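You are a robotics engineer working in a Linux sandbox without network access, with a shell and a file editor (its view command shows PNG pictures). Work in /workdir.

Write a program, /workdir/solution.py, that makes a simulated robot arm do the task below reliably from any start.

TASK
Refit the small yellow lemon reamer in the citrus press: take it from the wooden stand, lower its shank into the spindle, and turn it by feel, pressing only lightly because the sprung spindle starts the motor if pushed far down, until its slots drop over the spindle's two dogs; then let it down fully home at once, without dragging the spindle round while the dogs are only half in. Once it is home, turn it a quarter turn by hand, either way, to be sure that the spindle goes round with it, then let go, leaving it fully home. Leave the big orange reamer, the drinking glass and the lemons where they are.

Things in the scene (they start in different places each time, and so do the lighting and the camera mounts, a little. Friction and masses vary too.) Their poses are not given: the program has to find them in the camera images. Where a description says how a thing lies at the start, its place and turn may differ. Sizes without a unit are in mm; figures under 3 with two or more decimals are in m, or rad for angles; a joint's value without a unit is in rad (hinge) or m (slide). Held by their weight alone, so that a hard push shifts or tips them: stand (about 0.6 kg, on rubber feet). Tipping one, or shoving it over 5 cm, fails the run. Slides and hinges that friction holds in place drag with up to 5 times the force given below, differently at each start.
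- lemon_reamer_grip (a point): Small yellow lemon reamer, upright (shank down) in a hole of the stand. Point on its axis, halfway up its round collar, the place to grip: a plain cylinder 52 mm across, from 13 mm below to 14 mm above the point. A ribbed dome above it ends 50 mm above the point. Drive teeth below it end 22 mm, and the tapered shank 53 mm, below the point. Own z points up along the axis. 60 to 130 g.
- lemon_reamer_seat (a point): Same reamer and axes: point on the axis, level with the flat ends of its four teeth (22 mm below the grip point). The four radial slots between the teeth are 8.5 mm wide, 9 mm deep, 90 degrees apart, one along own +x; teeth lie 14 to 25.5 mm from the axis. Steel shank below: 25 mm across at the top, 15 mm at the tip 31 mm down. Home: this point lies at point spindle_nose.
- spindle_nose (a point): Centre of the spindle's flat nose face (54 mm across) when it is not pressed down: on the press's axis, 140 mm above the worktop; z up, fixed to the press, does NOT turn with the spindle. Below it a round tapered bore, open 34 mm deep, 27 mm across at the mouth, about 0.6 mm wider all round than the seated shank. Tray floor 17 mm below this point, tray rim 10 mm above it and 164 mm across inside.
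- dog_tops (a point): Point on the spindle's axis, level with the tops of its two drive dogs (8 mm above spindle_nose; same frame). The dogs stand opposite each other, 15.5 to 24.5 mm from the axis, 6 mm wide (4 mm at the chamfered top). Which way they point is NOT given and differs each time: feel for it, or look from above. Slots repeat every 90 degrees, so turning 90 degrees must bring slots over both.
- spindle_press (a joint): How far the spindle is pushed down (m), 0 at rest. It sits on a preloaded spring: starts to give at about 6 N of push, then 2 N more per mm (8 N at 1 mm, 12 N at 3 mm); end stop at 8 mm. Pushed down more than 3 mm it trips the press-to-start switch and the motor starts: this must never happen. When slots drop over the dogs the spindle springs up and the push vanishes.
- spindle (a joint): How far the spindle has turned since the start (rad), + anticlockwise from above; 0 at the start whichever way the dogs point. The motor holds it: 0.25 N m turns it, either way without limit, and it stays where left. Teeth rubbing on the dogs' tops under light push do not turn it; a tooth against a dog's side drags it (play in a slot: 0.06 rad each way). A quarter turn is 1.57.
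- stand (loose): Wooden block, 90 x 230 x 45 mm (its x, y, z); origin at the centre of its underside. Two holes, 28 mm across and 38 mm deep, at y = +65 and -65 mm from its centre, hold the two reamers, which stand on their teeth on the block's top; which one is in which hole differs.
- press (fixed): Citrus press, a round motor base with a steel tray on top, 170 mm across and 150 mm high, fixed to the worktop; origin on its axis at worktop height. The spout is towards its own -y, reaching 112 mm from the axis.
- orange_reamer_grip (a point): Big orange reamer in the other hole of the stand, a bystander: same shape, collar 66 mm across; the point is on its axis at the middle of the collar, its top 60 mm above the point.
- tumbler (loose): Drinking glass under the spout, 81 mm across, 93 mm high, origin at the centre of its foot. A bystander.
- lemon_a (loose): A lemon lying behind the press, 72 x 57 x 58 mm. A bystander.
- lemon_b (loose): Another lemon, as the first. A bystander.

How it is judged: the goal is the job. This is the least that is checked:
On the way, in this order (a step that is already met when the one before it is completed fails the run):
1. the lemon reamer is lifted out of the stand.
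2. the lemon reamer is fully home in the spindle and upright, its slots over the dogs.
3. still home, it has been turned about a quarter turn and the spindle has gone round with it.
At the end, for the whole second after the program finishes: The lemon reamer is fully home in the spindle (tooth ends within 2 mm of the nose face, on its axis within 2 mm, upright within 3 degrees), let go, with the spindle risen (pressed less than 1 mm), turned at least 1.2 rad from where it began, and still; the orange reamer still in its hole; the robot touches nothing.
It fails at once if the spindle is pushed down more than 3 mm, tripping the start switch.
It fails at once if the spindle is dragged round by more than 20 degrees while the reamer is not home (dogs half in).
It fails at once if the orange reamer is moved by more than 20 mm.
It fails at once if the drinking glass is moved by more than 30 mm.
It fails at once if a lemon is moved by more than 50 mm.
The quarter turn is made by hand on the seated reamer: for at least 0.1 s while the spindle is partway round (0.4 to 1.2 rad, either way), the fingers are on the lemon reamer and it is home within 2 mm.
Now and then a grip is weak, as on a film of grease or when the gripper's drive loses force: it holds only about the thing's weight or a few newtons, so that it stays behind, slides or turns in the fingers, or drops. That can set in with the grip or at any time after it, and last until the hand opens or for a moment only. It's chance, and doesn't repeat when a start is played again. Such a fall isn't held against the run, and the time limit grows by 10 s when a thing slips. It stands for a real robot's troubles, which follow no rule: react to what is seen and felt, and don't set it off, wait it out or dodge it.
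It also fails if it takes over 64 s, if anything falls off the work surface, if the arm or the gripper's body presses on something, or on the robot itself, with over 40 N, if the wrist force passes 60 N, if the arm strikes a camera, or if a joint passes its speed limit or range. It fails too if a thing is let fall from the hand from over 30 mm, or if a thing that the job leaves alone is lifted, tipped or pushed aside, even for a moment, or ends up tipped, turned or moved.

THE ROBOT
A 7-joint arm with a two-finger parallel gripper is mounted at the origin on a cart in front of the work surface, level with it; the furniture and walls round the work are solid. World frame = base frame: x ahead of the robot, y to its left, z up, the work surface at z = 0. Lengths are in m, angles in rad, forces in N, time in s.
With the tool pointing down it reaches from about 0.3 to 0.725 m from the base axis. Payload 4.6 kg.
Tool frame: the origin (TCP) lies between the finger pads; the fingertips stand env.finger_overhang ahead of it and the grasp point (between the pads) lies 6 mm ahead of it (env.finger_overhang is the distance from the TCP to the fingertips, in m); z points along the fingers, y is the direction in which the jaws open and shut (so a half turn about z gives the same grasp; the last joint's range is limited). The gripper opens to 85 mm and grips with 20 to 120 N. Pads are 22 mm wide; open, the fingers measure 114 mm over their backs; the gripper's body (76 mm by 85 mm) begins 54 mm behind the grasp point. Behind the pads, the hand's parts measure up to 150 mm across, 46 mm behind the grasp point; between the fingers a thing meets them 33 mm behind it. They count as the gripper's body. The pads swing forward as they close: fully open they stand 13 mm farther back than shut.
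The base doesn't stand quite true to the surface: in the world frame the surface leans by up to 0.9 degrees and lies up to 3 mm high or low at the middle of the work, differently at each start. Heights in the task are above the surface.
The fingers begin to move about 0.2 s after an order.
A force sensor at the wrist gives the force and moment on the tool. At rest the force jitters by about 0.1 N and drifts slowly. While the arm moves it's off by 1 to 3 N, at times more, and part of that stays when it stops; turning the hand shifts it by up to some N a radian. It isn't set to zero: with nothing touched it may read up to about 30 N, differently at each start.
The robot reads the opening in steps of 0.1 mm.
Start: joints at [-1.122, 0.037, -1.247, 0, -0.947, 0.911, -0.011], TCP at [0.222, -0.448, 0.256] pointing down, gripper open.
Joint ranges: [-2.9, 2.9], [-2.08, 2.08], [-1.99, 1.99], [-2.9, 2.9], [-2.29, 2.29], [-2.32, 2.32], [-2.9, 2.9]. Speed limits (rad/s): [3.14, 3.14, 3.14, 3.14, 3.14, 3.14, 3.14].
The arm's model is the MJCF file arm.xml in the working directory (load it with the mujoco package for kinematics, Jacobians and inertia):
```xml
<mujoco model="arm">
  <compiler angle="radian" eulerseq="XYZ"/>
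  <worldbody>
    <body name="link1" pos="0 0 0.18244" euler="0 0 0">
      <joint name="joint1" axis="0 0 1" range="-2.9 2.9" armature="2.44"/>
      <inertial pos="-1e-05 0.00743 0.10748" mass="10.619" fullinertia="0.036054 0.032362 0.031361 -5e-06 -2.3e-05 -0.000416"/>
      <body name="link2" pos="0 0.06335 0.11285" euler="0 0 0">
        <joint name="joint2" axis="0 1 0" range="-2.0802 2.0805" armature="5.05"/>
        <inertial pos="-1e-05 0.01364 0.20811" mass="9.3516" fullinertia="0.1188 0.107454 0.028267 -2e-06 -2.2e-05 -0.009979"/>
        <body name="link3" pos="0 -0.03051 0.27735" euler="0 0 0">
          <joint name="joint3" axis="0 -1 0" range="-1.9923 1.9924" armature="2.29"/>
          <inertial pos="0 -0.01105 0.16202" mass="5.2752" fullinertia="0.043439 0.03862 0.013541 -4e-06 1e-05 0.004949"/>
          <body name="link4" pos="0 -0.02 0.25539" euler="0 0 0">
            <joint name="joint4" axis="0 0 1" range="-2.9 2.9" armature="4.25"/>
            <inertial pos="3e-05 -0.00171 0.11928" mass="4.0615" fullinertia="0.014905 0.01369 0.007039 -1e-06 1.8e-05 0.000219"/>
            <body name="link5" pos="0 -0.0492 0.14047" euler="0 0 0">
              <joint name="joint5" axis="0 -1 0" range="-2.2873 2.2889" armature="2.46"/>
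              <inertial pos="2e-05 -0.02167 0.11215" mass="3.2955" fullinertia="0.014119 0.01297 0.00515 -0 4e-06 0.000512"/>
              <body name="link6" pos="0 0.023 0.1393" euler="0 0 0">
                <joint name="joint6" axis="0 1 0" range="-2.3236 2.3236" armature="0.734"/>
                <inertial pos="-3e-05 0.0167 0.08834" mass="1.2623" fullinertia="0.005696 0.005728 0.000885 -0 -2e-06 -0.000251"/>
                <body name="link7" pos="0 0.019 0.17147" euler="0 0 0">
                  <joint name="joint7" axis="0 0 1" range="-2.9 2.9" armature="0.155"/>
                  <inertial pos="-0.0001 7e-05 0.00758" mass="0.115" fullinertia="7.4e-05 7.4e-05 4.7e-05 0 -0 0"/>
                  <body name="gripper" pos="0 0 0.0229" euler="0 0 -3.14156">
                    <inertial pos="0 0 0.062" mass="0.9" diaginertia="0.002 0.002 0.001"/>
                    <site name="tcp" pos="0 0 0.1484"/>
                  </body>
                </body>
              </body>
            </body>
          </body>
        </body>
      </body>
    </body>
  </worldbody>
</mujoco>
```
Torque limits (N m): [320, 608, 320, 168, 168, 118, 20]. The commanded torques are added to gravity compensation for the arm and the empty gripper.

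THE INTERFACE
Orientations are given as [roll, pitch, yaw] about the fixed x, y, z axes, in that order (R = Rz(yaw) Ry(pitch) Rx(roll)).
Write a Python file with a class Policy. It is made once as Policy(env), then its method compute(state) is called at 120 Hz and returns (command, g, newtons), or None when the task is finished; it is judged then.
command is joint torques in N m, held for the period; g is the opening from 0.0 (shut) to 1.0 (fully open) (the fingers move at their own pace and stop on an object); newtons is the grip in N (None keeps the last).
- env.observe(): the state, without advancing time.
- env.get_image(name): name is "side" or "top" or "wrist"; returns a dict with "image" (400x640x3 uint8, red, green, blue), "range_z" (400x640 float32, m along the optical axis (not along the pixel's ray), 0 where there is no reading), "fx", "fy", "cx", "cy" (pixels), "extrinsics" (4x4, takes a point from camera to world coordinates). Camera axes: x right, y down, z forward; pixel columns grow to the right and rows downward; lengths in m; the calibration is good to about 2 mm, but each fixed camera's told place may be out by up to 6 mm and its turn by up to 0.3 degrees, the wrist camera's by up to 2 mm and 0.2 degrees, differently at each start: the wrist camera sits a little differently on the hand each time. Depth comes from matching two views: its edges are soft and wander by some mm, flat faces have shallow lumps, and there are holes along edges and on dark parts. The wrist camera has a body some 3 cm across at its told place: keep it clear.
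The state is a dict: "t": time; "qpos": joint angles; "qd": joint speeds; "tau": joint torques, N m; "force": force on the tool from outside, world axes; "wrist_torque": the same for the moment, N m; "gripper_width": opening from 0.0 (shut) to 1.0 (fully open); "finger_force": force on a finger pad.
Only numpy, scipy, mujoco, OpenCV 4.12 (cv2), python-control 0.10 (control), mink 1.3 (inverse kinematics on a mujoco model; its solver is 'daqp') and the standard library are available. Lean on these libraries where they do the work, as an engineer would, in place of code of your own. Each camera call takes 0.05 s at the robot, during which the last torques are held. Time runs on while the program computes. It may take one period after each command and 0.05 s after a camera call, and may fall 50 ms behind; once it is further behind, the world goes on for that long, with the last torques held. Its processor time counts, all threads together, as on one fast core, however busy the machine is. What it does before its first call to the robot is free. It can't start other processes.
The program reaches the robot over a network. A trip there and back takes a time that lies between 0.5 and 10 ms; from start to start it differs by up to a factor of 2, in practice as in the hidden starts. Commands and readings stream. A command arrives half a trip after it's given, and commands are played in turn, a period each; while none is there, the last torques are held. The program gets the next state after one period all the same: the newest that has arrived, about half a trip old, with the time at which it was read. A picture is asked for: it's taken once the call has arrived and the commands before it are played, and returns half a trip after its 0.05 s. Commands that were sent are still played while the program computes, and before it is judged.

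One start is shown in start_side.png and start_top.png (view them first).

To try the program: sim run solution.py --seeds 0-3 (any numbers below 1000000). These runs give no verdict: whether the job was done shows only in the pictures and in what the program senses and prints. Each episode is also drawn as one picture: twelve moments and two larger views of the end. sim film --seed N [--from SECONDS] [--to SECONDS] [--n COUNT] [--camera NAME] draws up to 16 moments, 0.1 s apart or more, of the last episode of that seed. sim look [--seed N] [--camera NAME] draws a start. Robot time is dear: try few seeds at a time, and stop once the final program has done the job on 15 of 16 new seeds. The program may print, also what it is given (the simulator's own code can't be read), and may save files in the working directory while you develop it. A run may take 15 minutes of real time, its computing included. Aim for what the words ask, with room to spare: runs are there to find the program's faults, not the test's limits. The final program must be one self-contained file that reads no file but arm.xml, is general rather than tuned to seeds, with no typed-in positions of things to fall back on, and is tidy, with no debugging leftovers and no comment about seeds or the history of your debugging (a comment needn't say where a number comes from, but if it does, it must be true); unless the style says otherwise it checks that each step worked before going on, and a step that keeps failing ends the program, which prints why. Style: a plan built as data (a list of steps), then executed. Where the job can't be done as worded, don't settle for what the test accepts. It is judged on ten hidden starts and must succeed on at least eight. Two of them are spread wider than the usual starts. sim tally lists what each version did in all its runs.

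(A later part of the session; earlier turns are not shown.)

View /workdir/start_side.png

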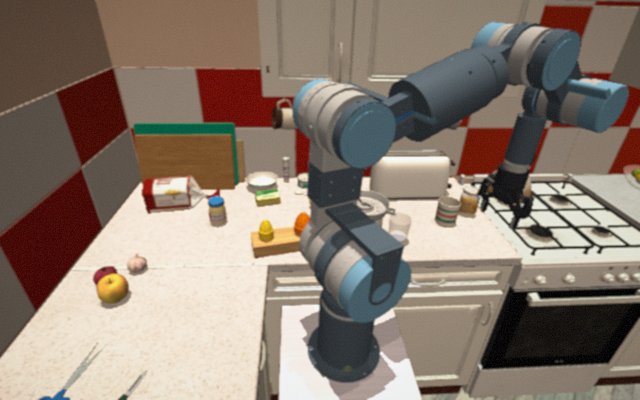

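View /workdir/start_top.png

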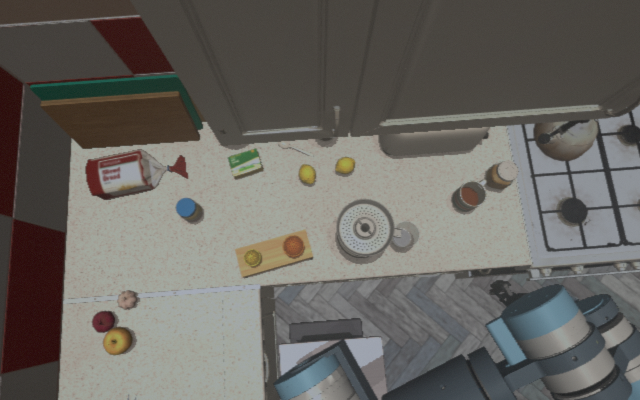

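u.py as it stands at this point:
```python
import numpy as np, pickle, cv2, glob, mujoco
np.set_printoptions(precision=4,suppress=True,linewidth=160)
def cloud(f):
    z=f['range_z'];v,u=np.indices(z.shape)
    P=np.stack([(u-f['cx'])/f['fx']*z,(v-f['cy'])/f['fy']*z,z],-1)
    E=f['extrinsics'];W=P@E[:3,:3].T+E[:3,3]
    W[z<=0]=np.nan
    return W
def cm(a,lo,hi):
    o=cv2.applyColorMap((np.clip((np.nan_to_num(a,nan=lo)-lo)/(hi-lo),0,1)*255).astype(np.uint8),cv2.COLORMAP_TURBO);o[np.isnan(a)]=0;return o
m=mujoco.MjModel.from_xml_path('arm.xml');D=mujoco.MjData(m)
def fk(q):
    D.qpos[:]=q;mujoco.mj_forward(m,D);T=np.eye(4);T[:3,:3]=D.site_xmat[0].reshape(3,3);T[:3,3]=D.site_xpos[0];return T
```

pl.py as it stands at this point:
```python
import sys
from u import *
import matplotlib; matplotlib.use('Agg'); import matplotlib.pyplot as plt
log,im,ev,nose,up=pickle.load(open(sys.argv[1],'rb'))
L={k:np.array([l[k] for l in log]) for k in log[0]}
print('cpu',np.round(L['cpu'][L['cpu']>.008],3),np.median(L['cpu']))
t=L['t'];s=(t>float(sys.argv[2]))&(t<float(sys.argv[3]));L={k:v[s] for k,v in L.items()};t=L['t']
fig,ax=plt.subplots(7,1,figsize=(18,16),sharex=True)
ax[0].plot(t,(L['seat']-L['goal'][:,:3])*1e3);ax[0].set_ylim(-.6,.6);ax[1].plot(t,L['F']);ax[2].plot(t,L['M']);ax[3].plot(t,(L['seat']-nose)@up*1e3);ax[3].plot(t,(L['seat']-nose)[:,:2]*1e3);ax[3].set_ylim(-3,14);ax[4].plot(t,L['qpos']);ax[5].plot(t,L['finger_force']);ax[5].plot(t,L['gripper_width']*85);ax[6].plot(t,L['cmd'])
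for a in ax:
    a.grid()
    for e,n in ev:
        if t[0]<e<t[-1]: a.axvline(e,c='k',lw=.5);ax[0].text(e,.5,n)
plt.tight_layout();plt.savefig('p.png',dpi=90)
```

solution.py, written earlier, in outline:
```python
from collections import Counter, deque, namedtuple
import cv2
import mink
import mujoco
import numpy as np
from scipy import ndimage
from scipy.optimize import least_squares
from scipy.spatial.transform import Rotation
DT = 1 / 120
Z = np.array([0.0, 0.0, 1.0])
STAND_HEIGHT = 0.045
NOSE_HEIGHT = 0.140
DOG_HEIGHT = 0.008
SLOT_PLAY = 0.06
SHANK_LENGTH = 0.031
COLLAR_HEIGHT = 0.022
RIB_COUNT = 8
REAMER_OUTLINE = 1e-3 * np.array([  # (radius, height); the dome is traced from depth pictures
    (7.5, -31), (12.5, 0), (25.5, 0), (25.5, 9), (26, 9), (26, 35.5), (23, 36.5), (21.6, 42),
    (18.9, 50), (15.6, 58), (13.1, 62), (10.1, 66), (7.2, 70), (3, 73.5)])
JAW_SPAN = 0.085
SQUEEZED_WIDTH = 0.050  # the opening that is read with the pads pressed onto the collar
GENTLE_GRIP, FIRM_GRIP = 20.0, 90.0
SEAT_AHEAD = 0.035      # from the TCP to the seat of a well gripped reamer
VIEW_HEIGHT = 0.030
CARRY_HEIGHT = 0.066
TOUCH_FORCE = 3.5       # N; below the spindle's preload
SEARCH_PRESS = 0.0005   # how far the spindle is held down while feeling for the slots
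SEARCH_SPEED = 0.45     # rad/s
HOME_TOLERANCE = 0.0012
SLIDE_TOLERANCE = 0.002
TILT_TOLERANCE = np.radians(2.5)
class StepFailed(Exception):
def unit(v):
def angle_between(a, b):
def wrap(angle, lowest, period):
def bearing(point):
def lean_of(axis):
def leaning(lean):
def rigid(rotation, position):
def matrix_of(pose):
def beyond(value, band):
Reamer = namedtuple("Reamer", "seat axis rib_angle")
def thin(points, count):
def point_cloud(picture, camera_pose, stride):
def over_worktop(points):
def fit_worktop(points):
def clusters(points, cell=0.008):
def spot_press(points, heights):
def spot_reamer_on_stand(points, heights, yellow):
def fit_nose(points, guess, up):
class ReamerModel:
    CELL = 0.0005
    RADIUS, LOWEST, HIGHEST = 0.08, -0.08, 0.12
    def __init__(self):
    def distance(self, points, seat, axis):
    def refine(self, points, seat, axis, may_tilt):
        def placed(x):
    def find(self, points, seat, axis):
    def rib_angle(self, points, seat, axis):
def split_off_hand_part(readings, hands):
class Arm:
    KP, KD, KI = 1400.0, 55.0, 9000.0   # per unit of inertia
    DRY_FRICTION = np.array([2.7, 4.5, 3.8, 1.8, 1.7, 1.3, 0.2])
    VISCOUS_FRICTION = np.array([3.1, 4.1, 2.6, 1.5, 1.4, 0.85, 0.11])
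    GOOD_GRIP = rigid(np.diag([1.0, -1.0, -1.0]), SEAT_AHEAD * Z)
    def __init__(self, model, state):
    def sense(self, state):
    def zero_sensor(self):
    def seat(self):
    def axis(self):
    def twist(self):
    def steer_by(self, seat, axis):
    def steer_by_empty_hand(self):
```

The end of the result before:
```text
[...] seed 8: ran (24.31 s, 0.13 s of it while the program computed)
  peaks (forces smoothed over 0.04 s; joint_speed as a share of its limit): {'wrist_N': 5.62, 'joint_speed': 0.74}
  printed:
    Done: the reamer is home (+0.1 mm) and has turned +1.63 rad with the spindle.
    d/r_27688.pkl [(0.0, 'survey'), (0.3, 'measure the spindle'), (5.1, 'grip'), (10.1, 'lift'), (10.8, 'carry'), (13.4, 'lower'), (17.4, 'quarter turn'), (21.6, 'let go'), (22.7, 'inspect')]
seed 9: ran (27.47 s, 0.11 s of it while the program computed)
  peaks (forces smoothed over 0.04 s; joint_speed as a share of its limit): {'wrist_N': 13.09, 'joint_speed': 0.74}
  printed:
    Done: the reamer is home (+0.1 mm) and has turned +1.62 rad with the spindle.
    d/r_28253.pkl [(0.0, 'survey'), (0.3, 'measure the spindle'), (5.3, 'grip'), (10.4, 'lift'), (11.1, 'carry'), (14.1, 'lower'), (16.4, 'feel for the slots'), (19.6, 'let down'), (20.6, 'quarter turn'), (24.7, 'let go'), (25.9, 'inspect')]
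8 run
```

```bash
cd /workdir; cat > audit.py <<'E'
import sys
from u import *
import solution as S
import matplotlib; matplotlib.use('Agg'); import matplotlib.pyplot as plt
M=S.ReamerModel();fs=sys.argv[1:]
fig,ax=plt.subplots(len(fs),2,figsize=(20,1.8*len(fs)),squeeze=False)
for i,fn in enumerate(fs):
    log,im,ev,nose,up=pickle.load(open(fn,'rb'))
    L={k:np.array([l[k] for l in log]) for k in log[0]};t=L['t'];s=t>8
    ax[i,0].plot(t[s],L['F'][s]);ax[i,1].plot(t[s],L['M'][s,2]);ax[i,1].plot(t[s],np.clip((L['seat'][s]-nose)@up*100,-.1,1.2));ax[i,0].set_ylabel(fn[4:-4])
    for a in ax[i]: a.grid();[a.axvline(e,c='k',lw=.4) for e,n in ev if e>8]
    z=0
    for f in im[1:4]:
        P,_=S.point_cloud(f,f['extrinsics'],1);Q=P-S.fit_nose(P,nose,up);r=np.hypot(*Q[:,:2].T);k=(r<.027)&(Q@up>.0055)&(Q@up<.012);z+=np.exp(2j*np.arctan2(Q[k,1],Q[k,0])).mean()
    dog=np.angle(z)/2;o=[]
    for f in im:
        if f['step'] in('lower','let down'):
            P,y=S.point_cloud(f,f['extrinsics'],2);r=M.find(P[y],nose+.004*up,up);o.append(round(S.wrap(r.rib_angle-dog,-np.pi/8,np.pi/4),3))
    f=[f for f in im if f['step']=='grip'][0];W=cloud(f);hsv=cv2.cvtColor(f['image'],cv2.COLOR_RGB2HSV);c=fk(f['q'])[:3,3]
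    mm=(np.hypot(W[...,0]-c[0],W[...,1]-c[1])<.02)&(W[...,2]>.07)&(W[...,2]<.12)
    print(fn,'nose',nose,'reamer',c[:2],'dog %.2f'%dog,'ribs-dog',np.array(o),'hsv',np.percentile(hsv[mm],[2,98],axis=0).T.astype(int).tolist(),'wood',np.percentile(hsv[abs(W[...,2]-.047)<.008],[50,90],axis=0).T.astype(int).tolist()[:2])
plt.tight_layout();plt.savefig('p.png',dpi=85)
E
python audit.py $(ls -t d/r_* | head -8)
```

View /workdir/p.png

```text
d/r_28253.pkl nose [ 0.5355 -0.0633  0.1417] reamer [0.4462 0.3226] dog 1.53 ribs-dog [-0.236 -0.043] hsv [[22, 27], [155, 190], [76, 142]] wood [[16, 17], [124, 129]]
d/r_28560.pkl nose [ 0.502  -0.1546  0.1405] reamer [0.4557 0.1808] dog 0.79 ribs-dog [-0.306 -0.038] hsv [[22, 25], [151, 200], [65, 86]] wood [[16, 17], [126, 131]]
d/r_29363.pkl nose [ 0.5201 -0.2026  0.1452] reamer [0.5082 0.177 ] dog -0.63 ribs-dog [ 0.377 -0.059] hsv [[23, 25], [143, 203], [67, 130]] wood [[17, 23], [119, 123]]
d/r_27688.pkl nose [ 0.4581 -0.0533  0.1423] reamer [0.4204 0.2627] dog -0.17 ribs-dog [-0.01] hsv [[21, 23], [165, 208], [78, 104]] wood [[15, 20], [136, 140]]
d/r_30848.pkl nose [ 0.5326 -0.1044  0.1432] reamer [0.4562 0.2892] dog -1.36 ribs-dog [-0.049] hsv [[22, 24], [136, 185], [73, 97]] wood [[16, 19], [120, 125]]
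d/r_27104.pkl nose [ 0.5012 -0.176   0.1371] reamer [0.4247 0.1828] dog 1.54 ribs-dog [0.048] hsv [[22, 24], [131, 198], [88, 125]] wood [[17, 20], [125, 128]]
d/r_27656.pkl nose [ 0.5245 -0.2599  0.138 ] reamer [0.4961 0.0365] dog 1.42 ribs-dog [ 0.036 -0.042] hsv [[22, 24], [155, 200], [69, 159]] wood [[17, 18], [128, 131]]
d/r_27454.pkl nose [ 0.4338 -0.2703  0.1368] reamer [0.4494 0.0266] dog -1.00 ribs-dog [ 0.32  -0.038] hsv [[23, 25], [145, 186], [95, 105]] wood [[17, 19], [116, 121]]
```

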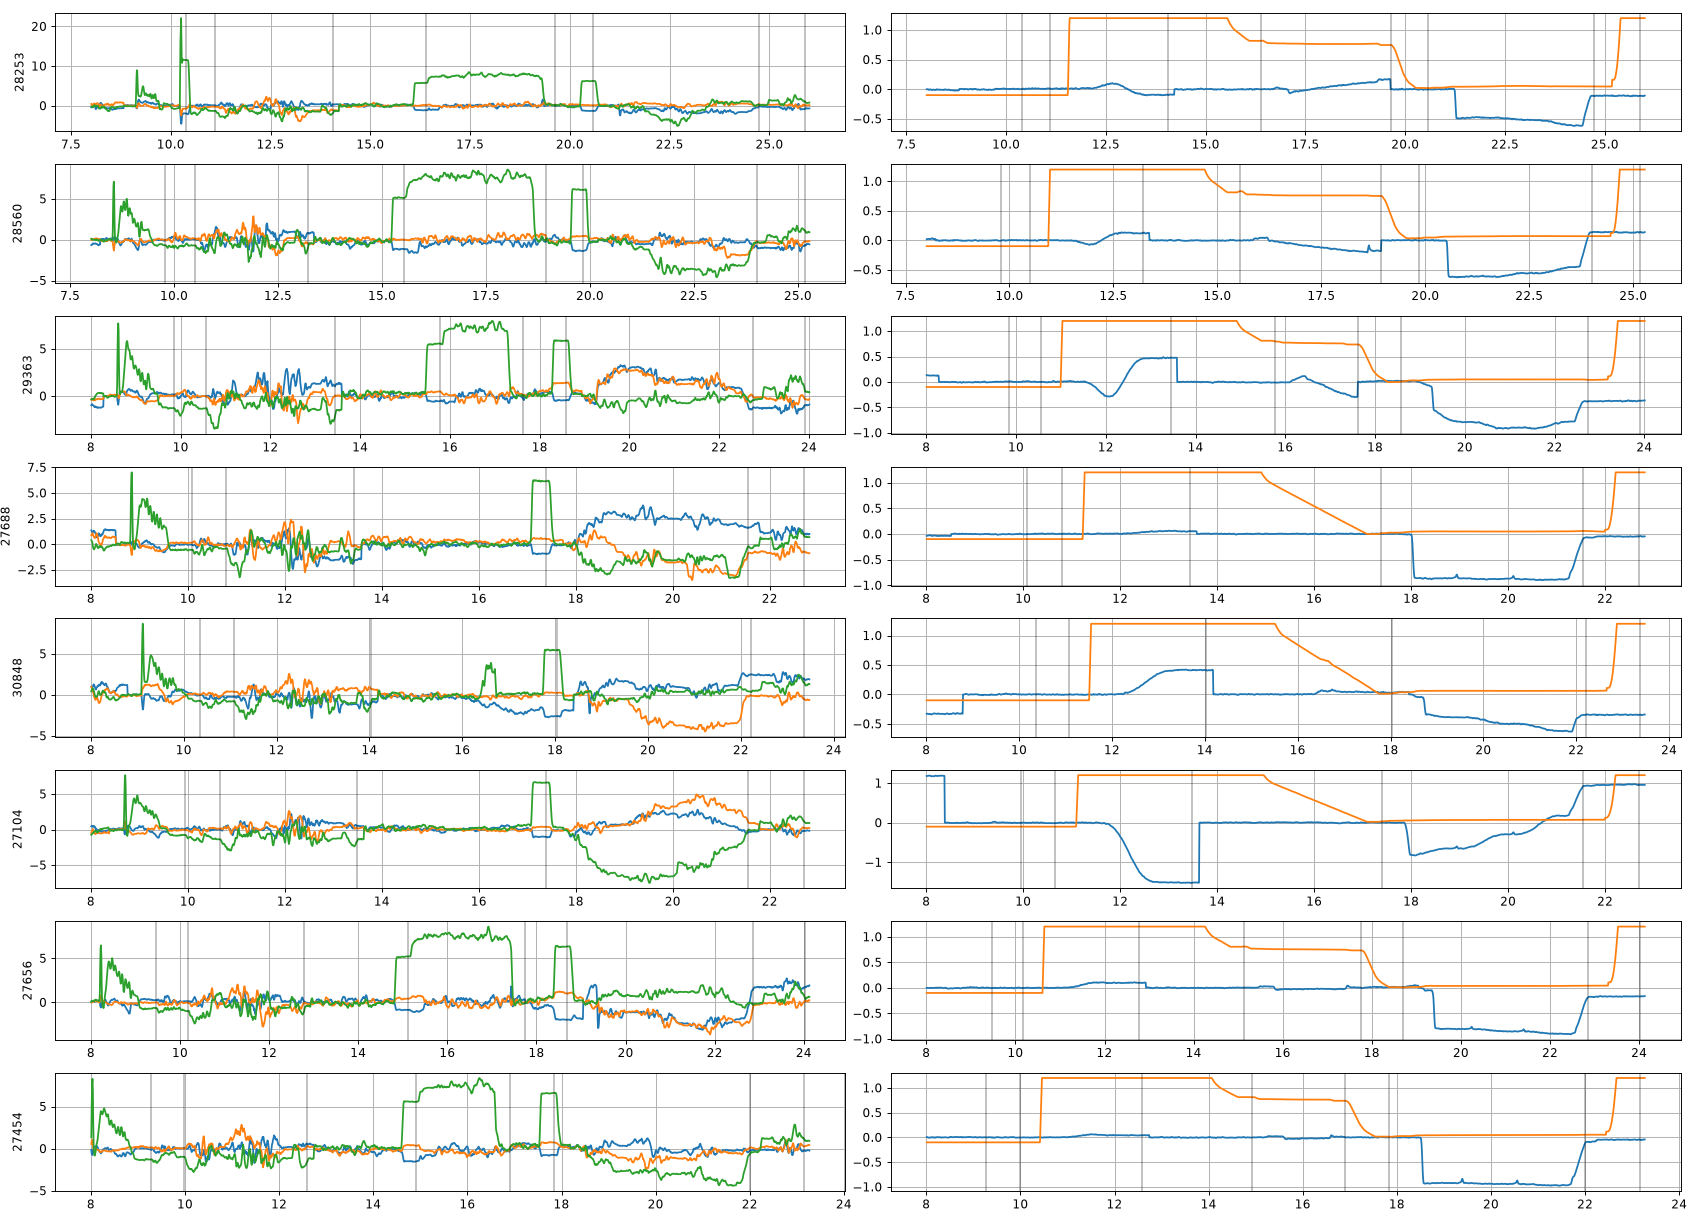

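```bash
cd /workdir; python pl.py d/r_28253.pkl 8.5 12; python -c "
from u import *
for fn in glob.glob('d/r_*'):
    log,im,ev,nose,up=pickle.load(open(fn,'rb'));e=dict((n,t) for t,n in ev)
    x=np.array([(l['finger_force'],l['gripper_width']*85) for l in log if e['lift']-.5<l['t']<e['let go']]);print(fn,x.min(0),x.max(0))
"
```

View /workdir/p.png

```text
cpu [0.034 0.024 0.018 0.021 0.015 0.013 0.018 0.015 0.015 0.014 0.017 0.013 0.016 0.016] 0.0
d/r_27454.pkl [92.6552 49.1766] [94.1541 49.1766]
d/r_31134.pkl [92.7223 49.1766] [93.8188 49.1766]
d/r_29463.pkl [92.8122 49.1766] [93.7445 49.1766]
d/r_27688.pkl [92.8461 49.1766] [93.8609 49.304 ]
d/r_27104.pkl [92.8641 49.304 ] [95.0146 49.304 ]
d/r_30848.pkl [92.8759 49.4314] [93.6055 49.4314]
d/r_28560.pkl [92.6473 49.1766] [93.8528 49.304 ]
d/r_27656.pkl [92.7283 49.304 ] [93.811 49.304]
d/r_29363.pkl [92.6717 49.1766] [93.7264 49.1766]
d/r_28253.pkl [ 8.7498 49.1766] [94.359  51.3424]
```

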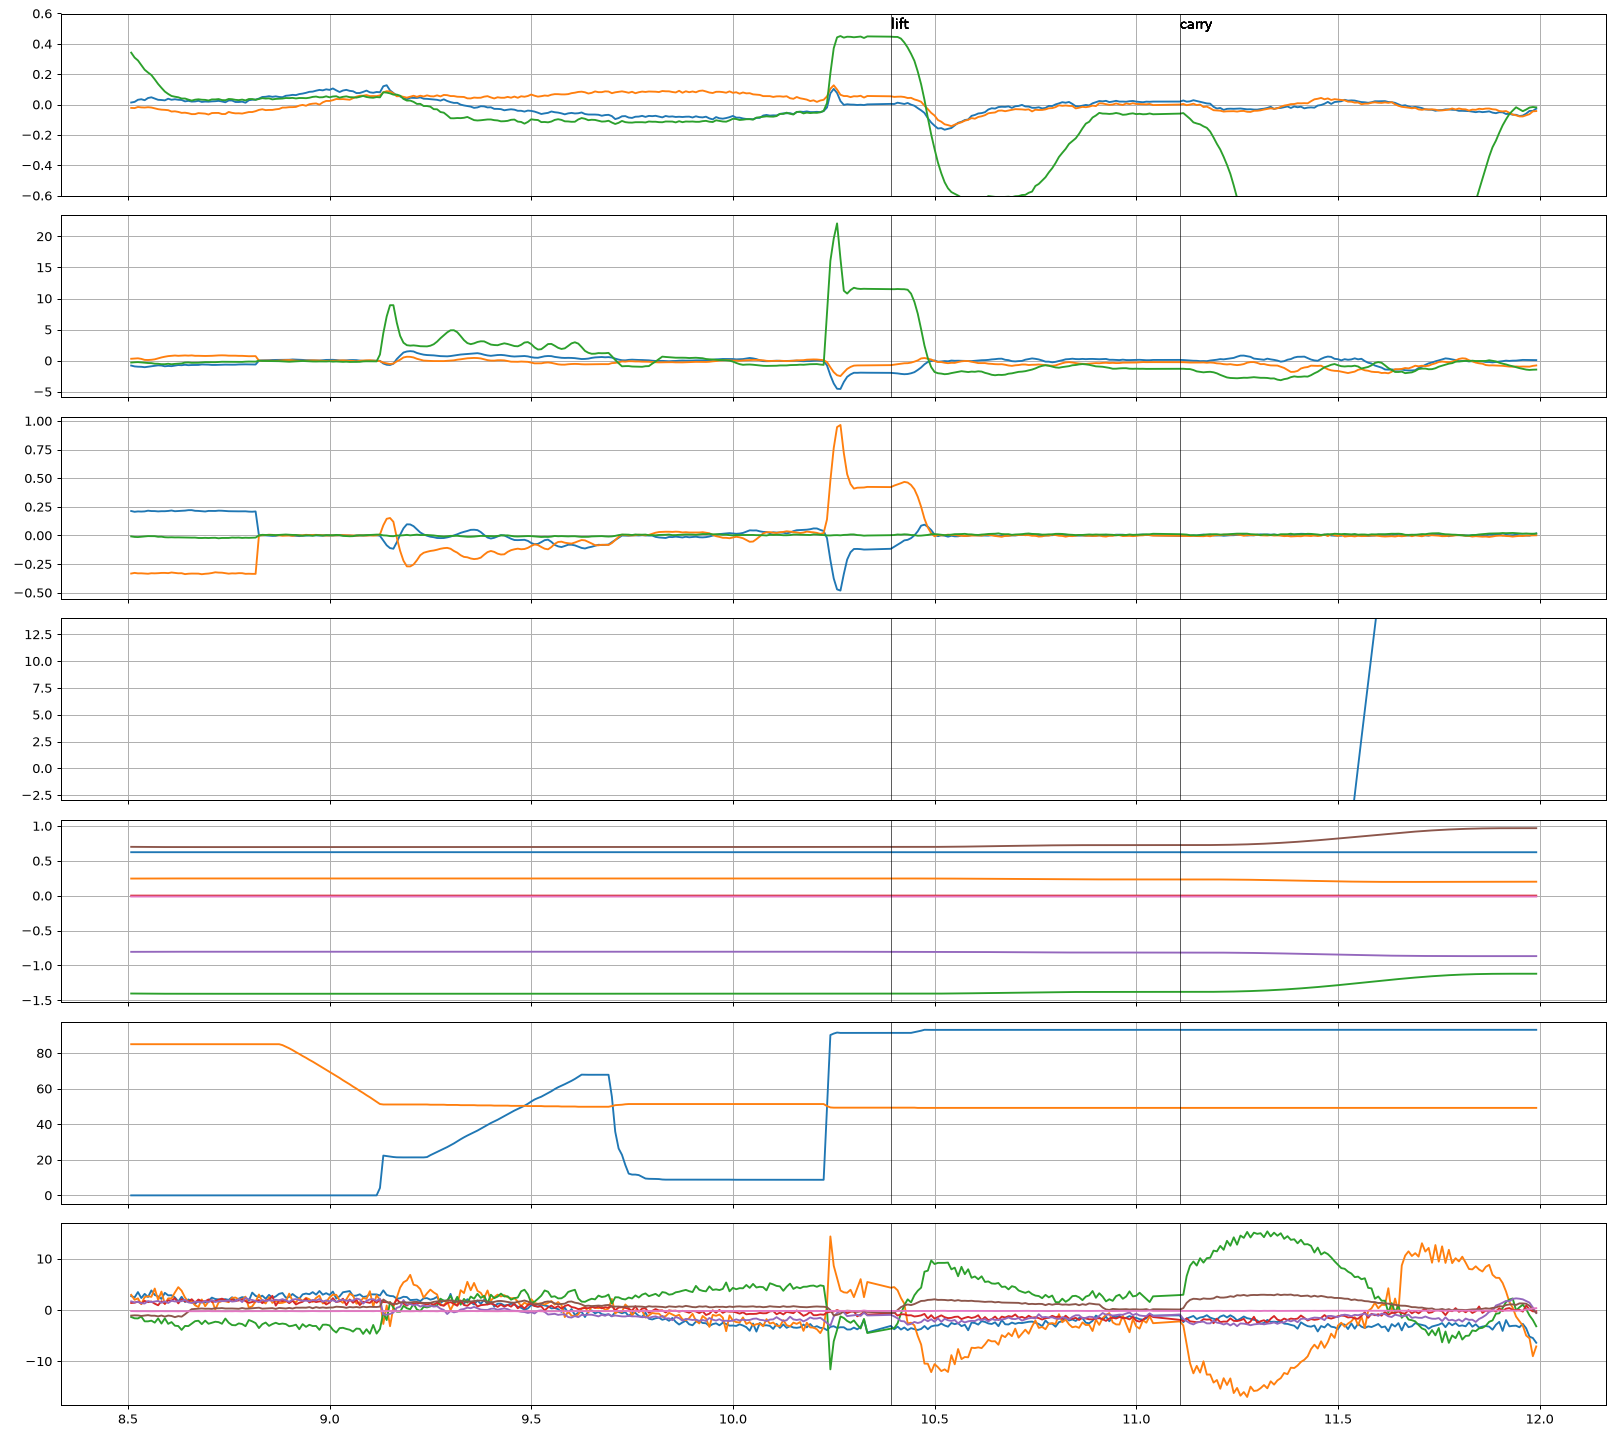

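```bash
cd /workdir; cat solution.py devtail.py > dev.py; cat >> dev.py <<'E'
VERB=False;TMAX=19
def _park(job):
    yield from job.travel(job.upright(job.at_height(job.nose, CARRY_HEIGHT), -np.pi / 2), CARRY_HEIGHT)
    yield from job.move(job.upright(np.array([.25,-.42,.21]),0))
    for i in range(2):
        yield from job.look('top'); yield from wait(.5)
PLAN[4:]=[_wrapstep(Step('carry',_park))]
def inject(s,st,o):
    T={29463:1.5,31134:1.2,27656:1.8,27454:.5}[int(_IM[0]['extrinsics'][0,3]*1e5)] if _IM else 9
    if s.job.cur=='carry' and st['t']-s.job.t0>T-.2: return o[0],.63,o[2]
    return o
E
sim run dev.py --seeds 0-3 | grep -v "d/r_"; python -c "
from u import *
R=[]
for n in (29463,31134,27656,27454):
    log,im,*_=pickle.load(open('d/r_%d.pkl'%n,'rb'));R.append(np.hstack([im[i]['image'][130:310,170:470,::-1] for i in (0,-2,-1)]))
cv2.imwrite('m.png',cv2.resize(np.vstack(R),None,fx=2,fy=2))"
```

View /workdir/m.png

```text
seed 0: ran (17.92 s, 0.06 s of it while the program computed)
  peaks (forces smoothed over 0.04 s; joint_speed as a share of its limit): {'wrist_N': 5.0, 'joint_speed': 0.74}
  printed:
seed 1: ran (16.62 s, 0.08 s of it while the program computed)
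  peaks (forces smoothed over 0.04 s; joint_speed as a share of its limit): {'wrist_N': 4.75, 'joint_speed': 0.74}
  printed:
seed 2: ran (16.22 s, 0.06 s of it while the program computed)
  peaks (forces smoothed over 0.04 s; joint_speed as a share of its limit): {'wrist_N': 4.13, 'joint_speed': 0.77}
  printed:
seed 3: ran (16.02 s, 0.06 s of it while the program computed)
  peaks (forces smoothed over 0.04 s; joint_speed as a share of its limit): {'wrist_N': 5.04, 'joint_speed': 0.75}
  printed:
seed 0 drawn, picture: /workdir/pics/film_24_0.png
seed 1 drawn, picture: /workdir/pics/film_24_1.png
seed 2 drawn, picture: /workdir/pics/film_24_2.png
seed 3 drawn, picture: /workdir/pics/film_24_3.png
4 run
```

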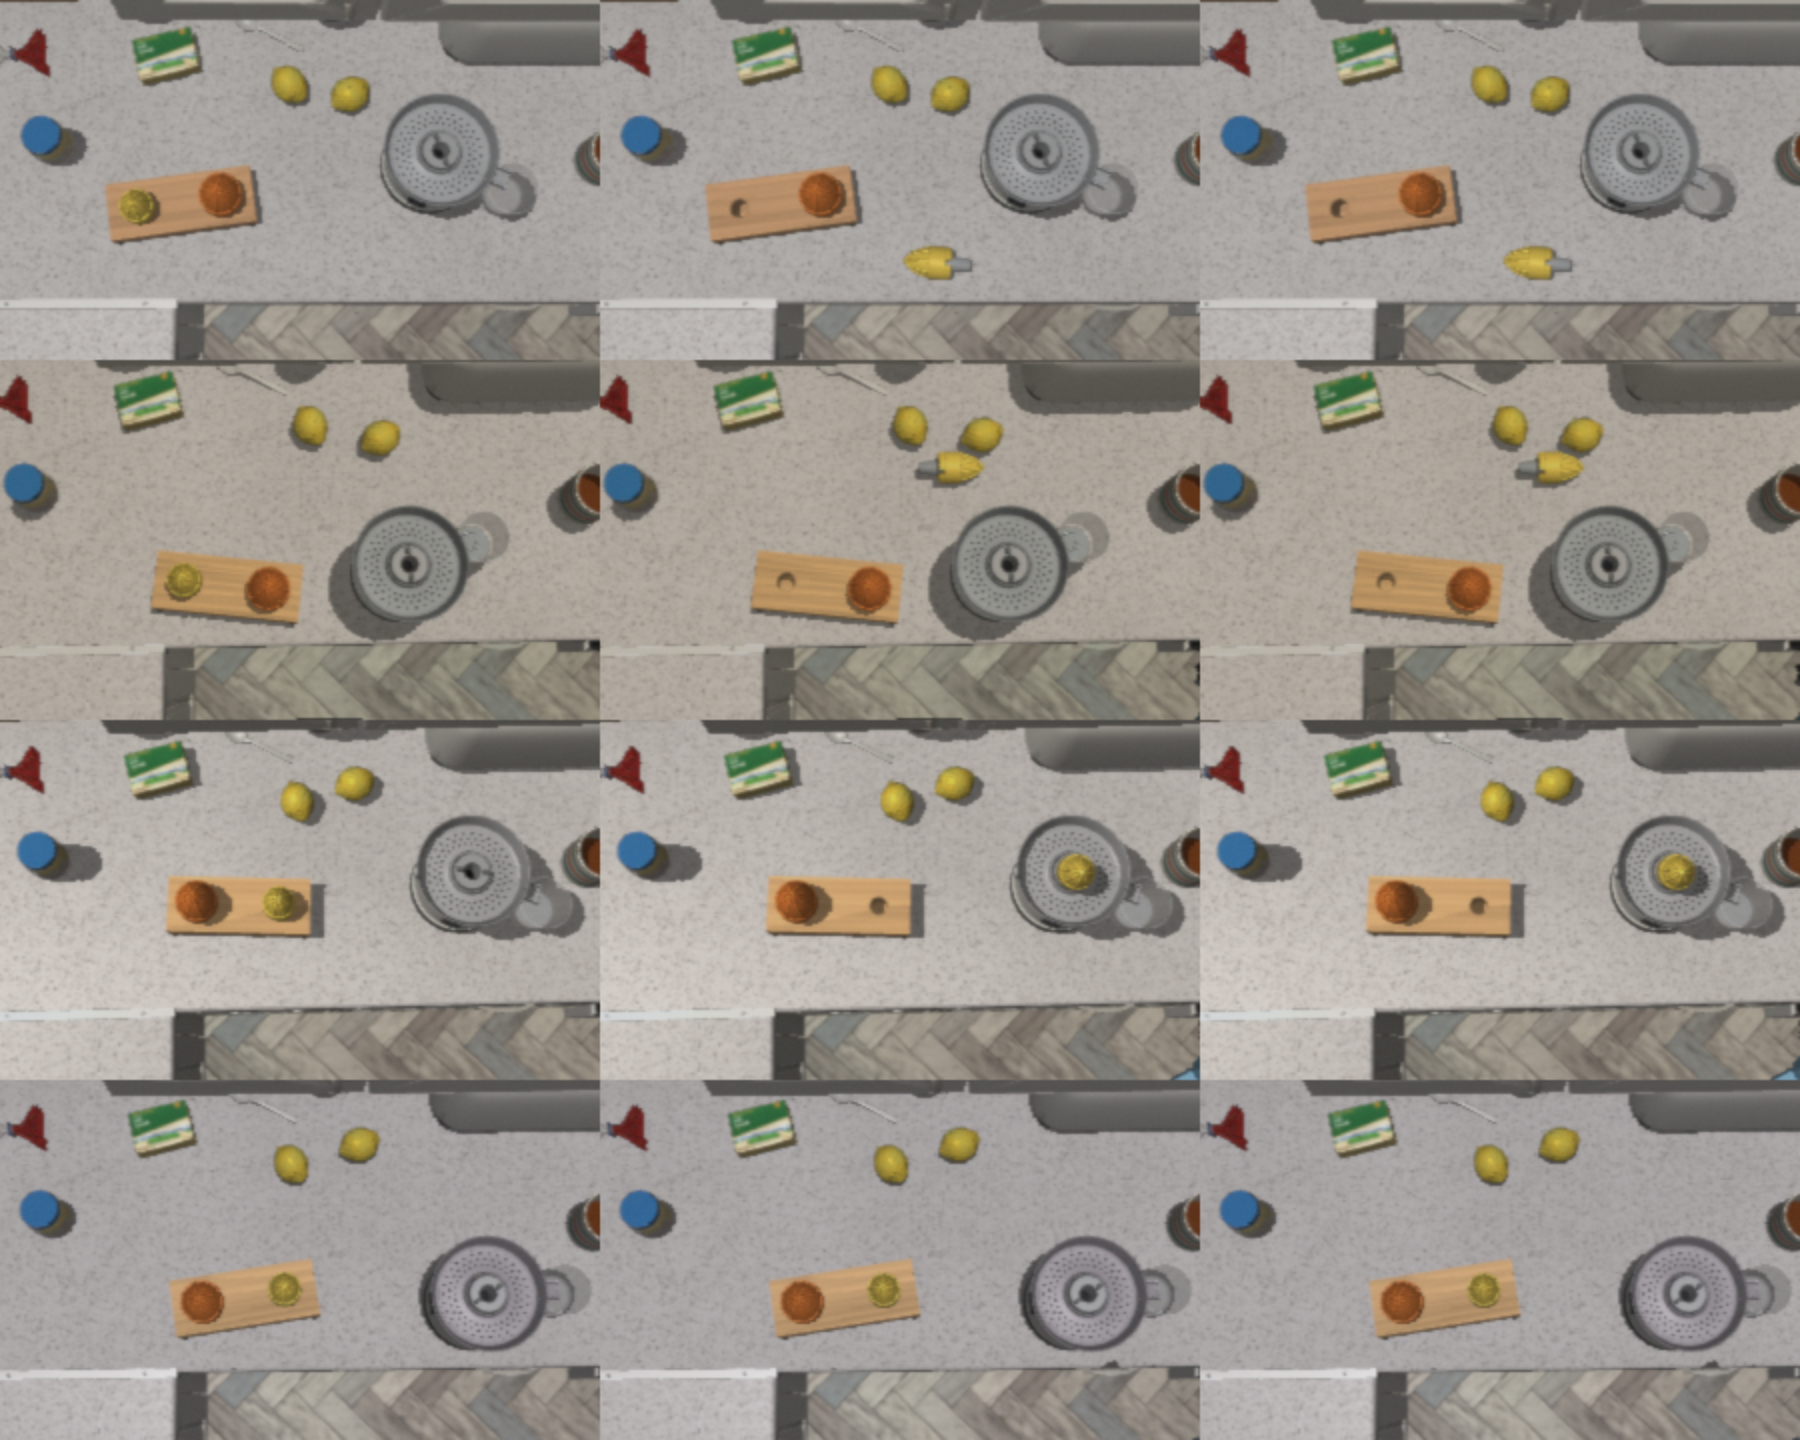

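```bash
cd /workdir; wc -l solution.py; python -c "
from u import *
import solution as S
import matplotlib; matplotlib.use('Agg'); import matplotlib.pyplot as plt
fig,ax=plt.subplots(1,2,figsize=(16,8))
for fn in sorted(glob.glob('d/s_*')):
    d=pickle.load(open(fn,'rb'))
    for n in('side','top'):
        f=d[n];z=f['range_z'];k=np.ones((3,3),np.uint8);ok=(cv2.dilate(z,k)-cv2.erode(z,k))<.025
        W=cloud(f)[ok];s=(W[:,2]>.2)&(W[:,2]<.5)&(W[:,0]>.55)&(abs(W[:,1])<.5);ax[0].plot(W[s,0],W[s,2],'.',ms=1);s&=W[:,2]<.42;ax[1].plot(W[s,0],W[s,1],'.',ms=1)
[a.grid() for a in ax];plt.savefig('p.png',dpi=70)
for fn in glob.glob('d/r_*'):
    f=pickle.load(open(fn,'rb'))[1][0];W=cloud(f);hsv=cv2.cvtColor(f['image'],cv2.COLOR_RGB2HSV)
    s=(W[...,2]>.085)&(W[...,2]<.14)&(hsv[...,1]>120)&(W[...,0]>.35)&(W[...,0]<.58)&(abs(W[...,1]-.15)<.22)
    print(np.bincount(hsv[s][:,0],minlength=32)[6:32])
"
```

View /workdir/p.png

```text
737 solution.py
[  0   0   0   0   0   1 231  33   0   0   0   0   0   0   0   0   0 107  42   1   0   0   0   0   0   0]
[  0   0   0   0   0   2 268  37   4   1   0   0   0   0   0   0  13 133  14   3   0   0   0   0   0   0]
[  0   0   0   0   0   1 245  81   2   1   0   0   0   1   3   4  10 126  64   1   0   0   0   0   0   0]
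[  0   0   0   0   0  20 168  45  27  13  11   3   0   0   0   0  57  51  18  22  10   9   1   1   1   0]
[  0   0   0   0   0   9 169  39  12   6   3   2   0   0   0   0  14  66  30  17  11   2   6   2   1   0]
[  0   0   0   0   0   0 147  84  23   7   2   0   0   0   0   0   0  28  68  23   5   8   4   2   2   0]
[  0   0   0   0   0   0 163 105  24  15   2   0   0   0   0   0   0  55  90  32  19   3   0   0   0   0]
[  0   0   0   0   0   3 195  79   0   1   0   0   0   3   1   4  12 111  39   5   3   0   0   0   0   0]
[  0   0   0  14 142  49  23   9   3   5   0   0   0   0   0   0   5  39  16   7   8   2   0   0   0   0]
[  0   0   0   0   0   2 172  83  23  10   0   1   0   0   0   0   0  53  69  27   7   2   0   0   0   0]
```

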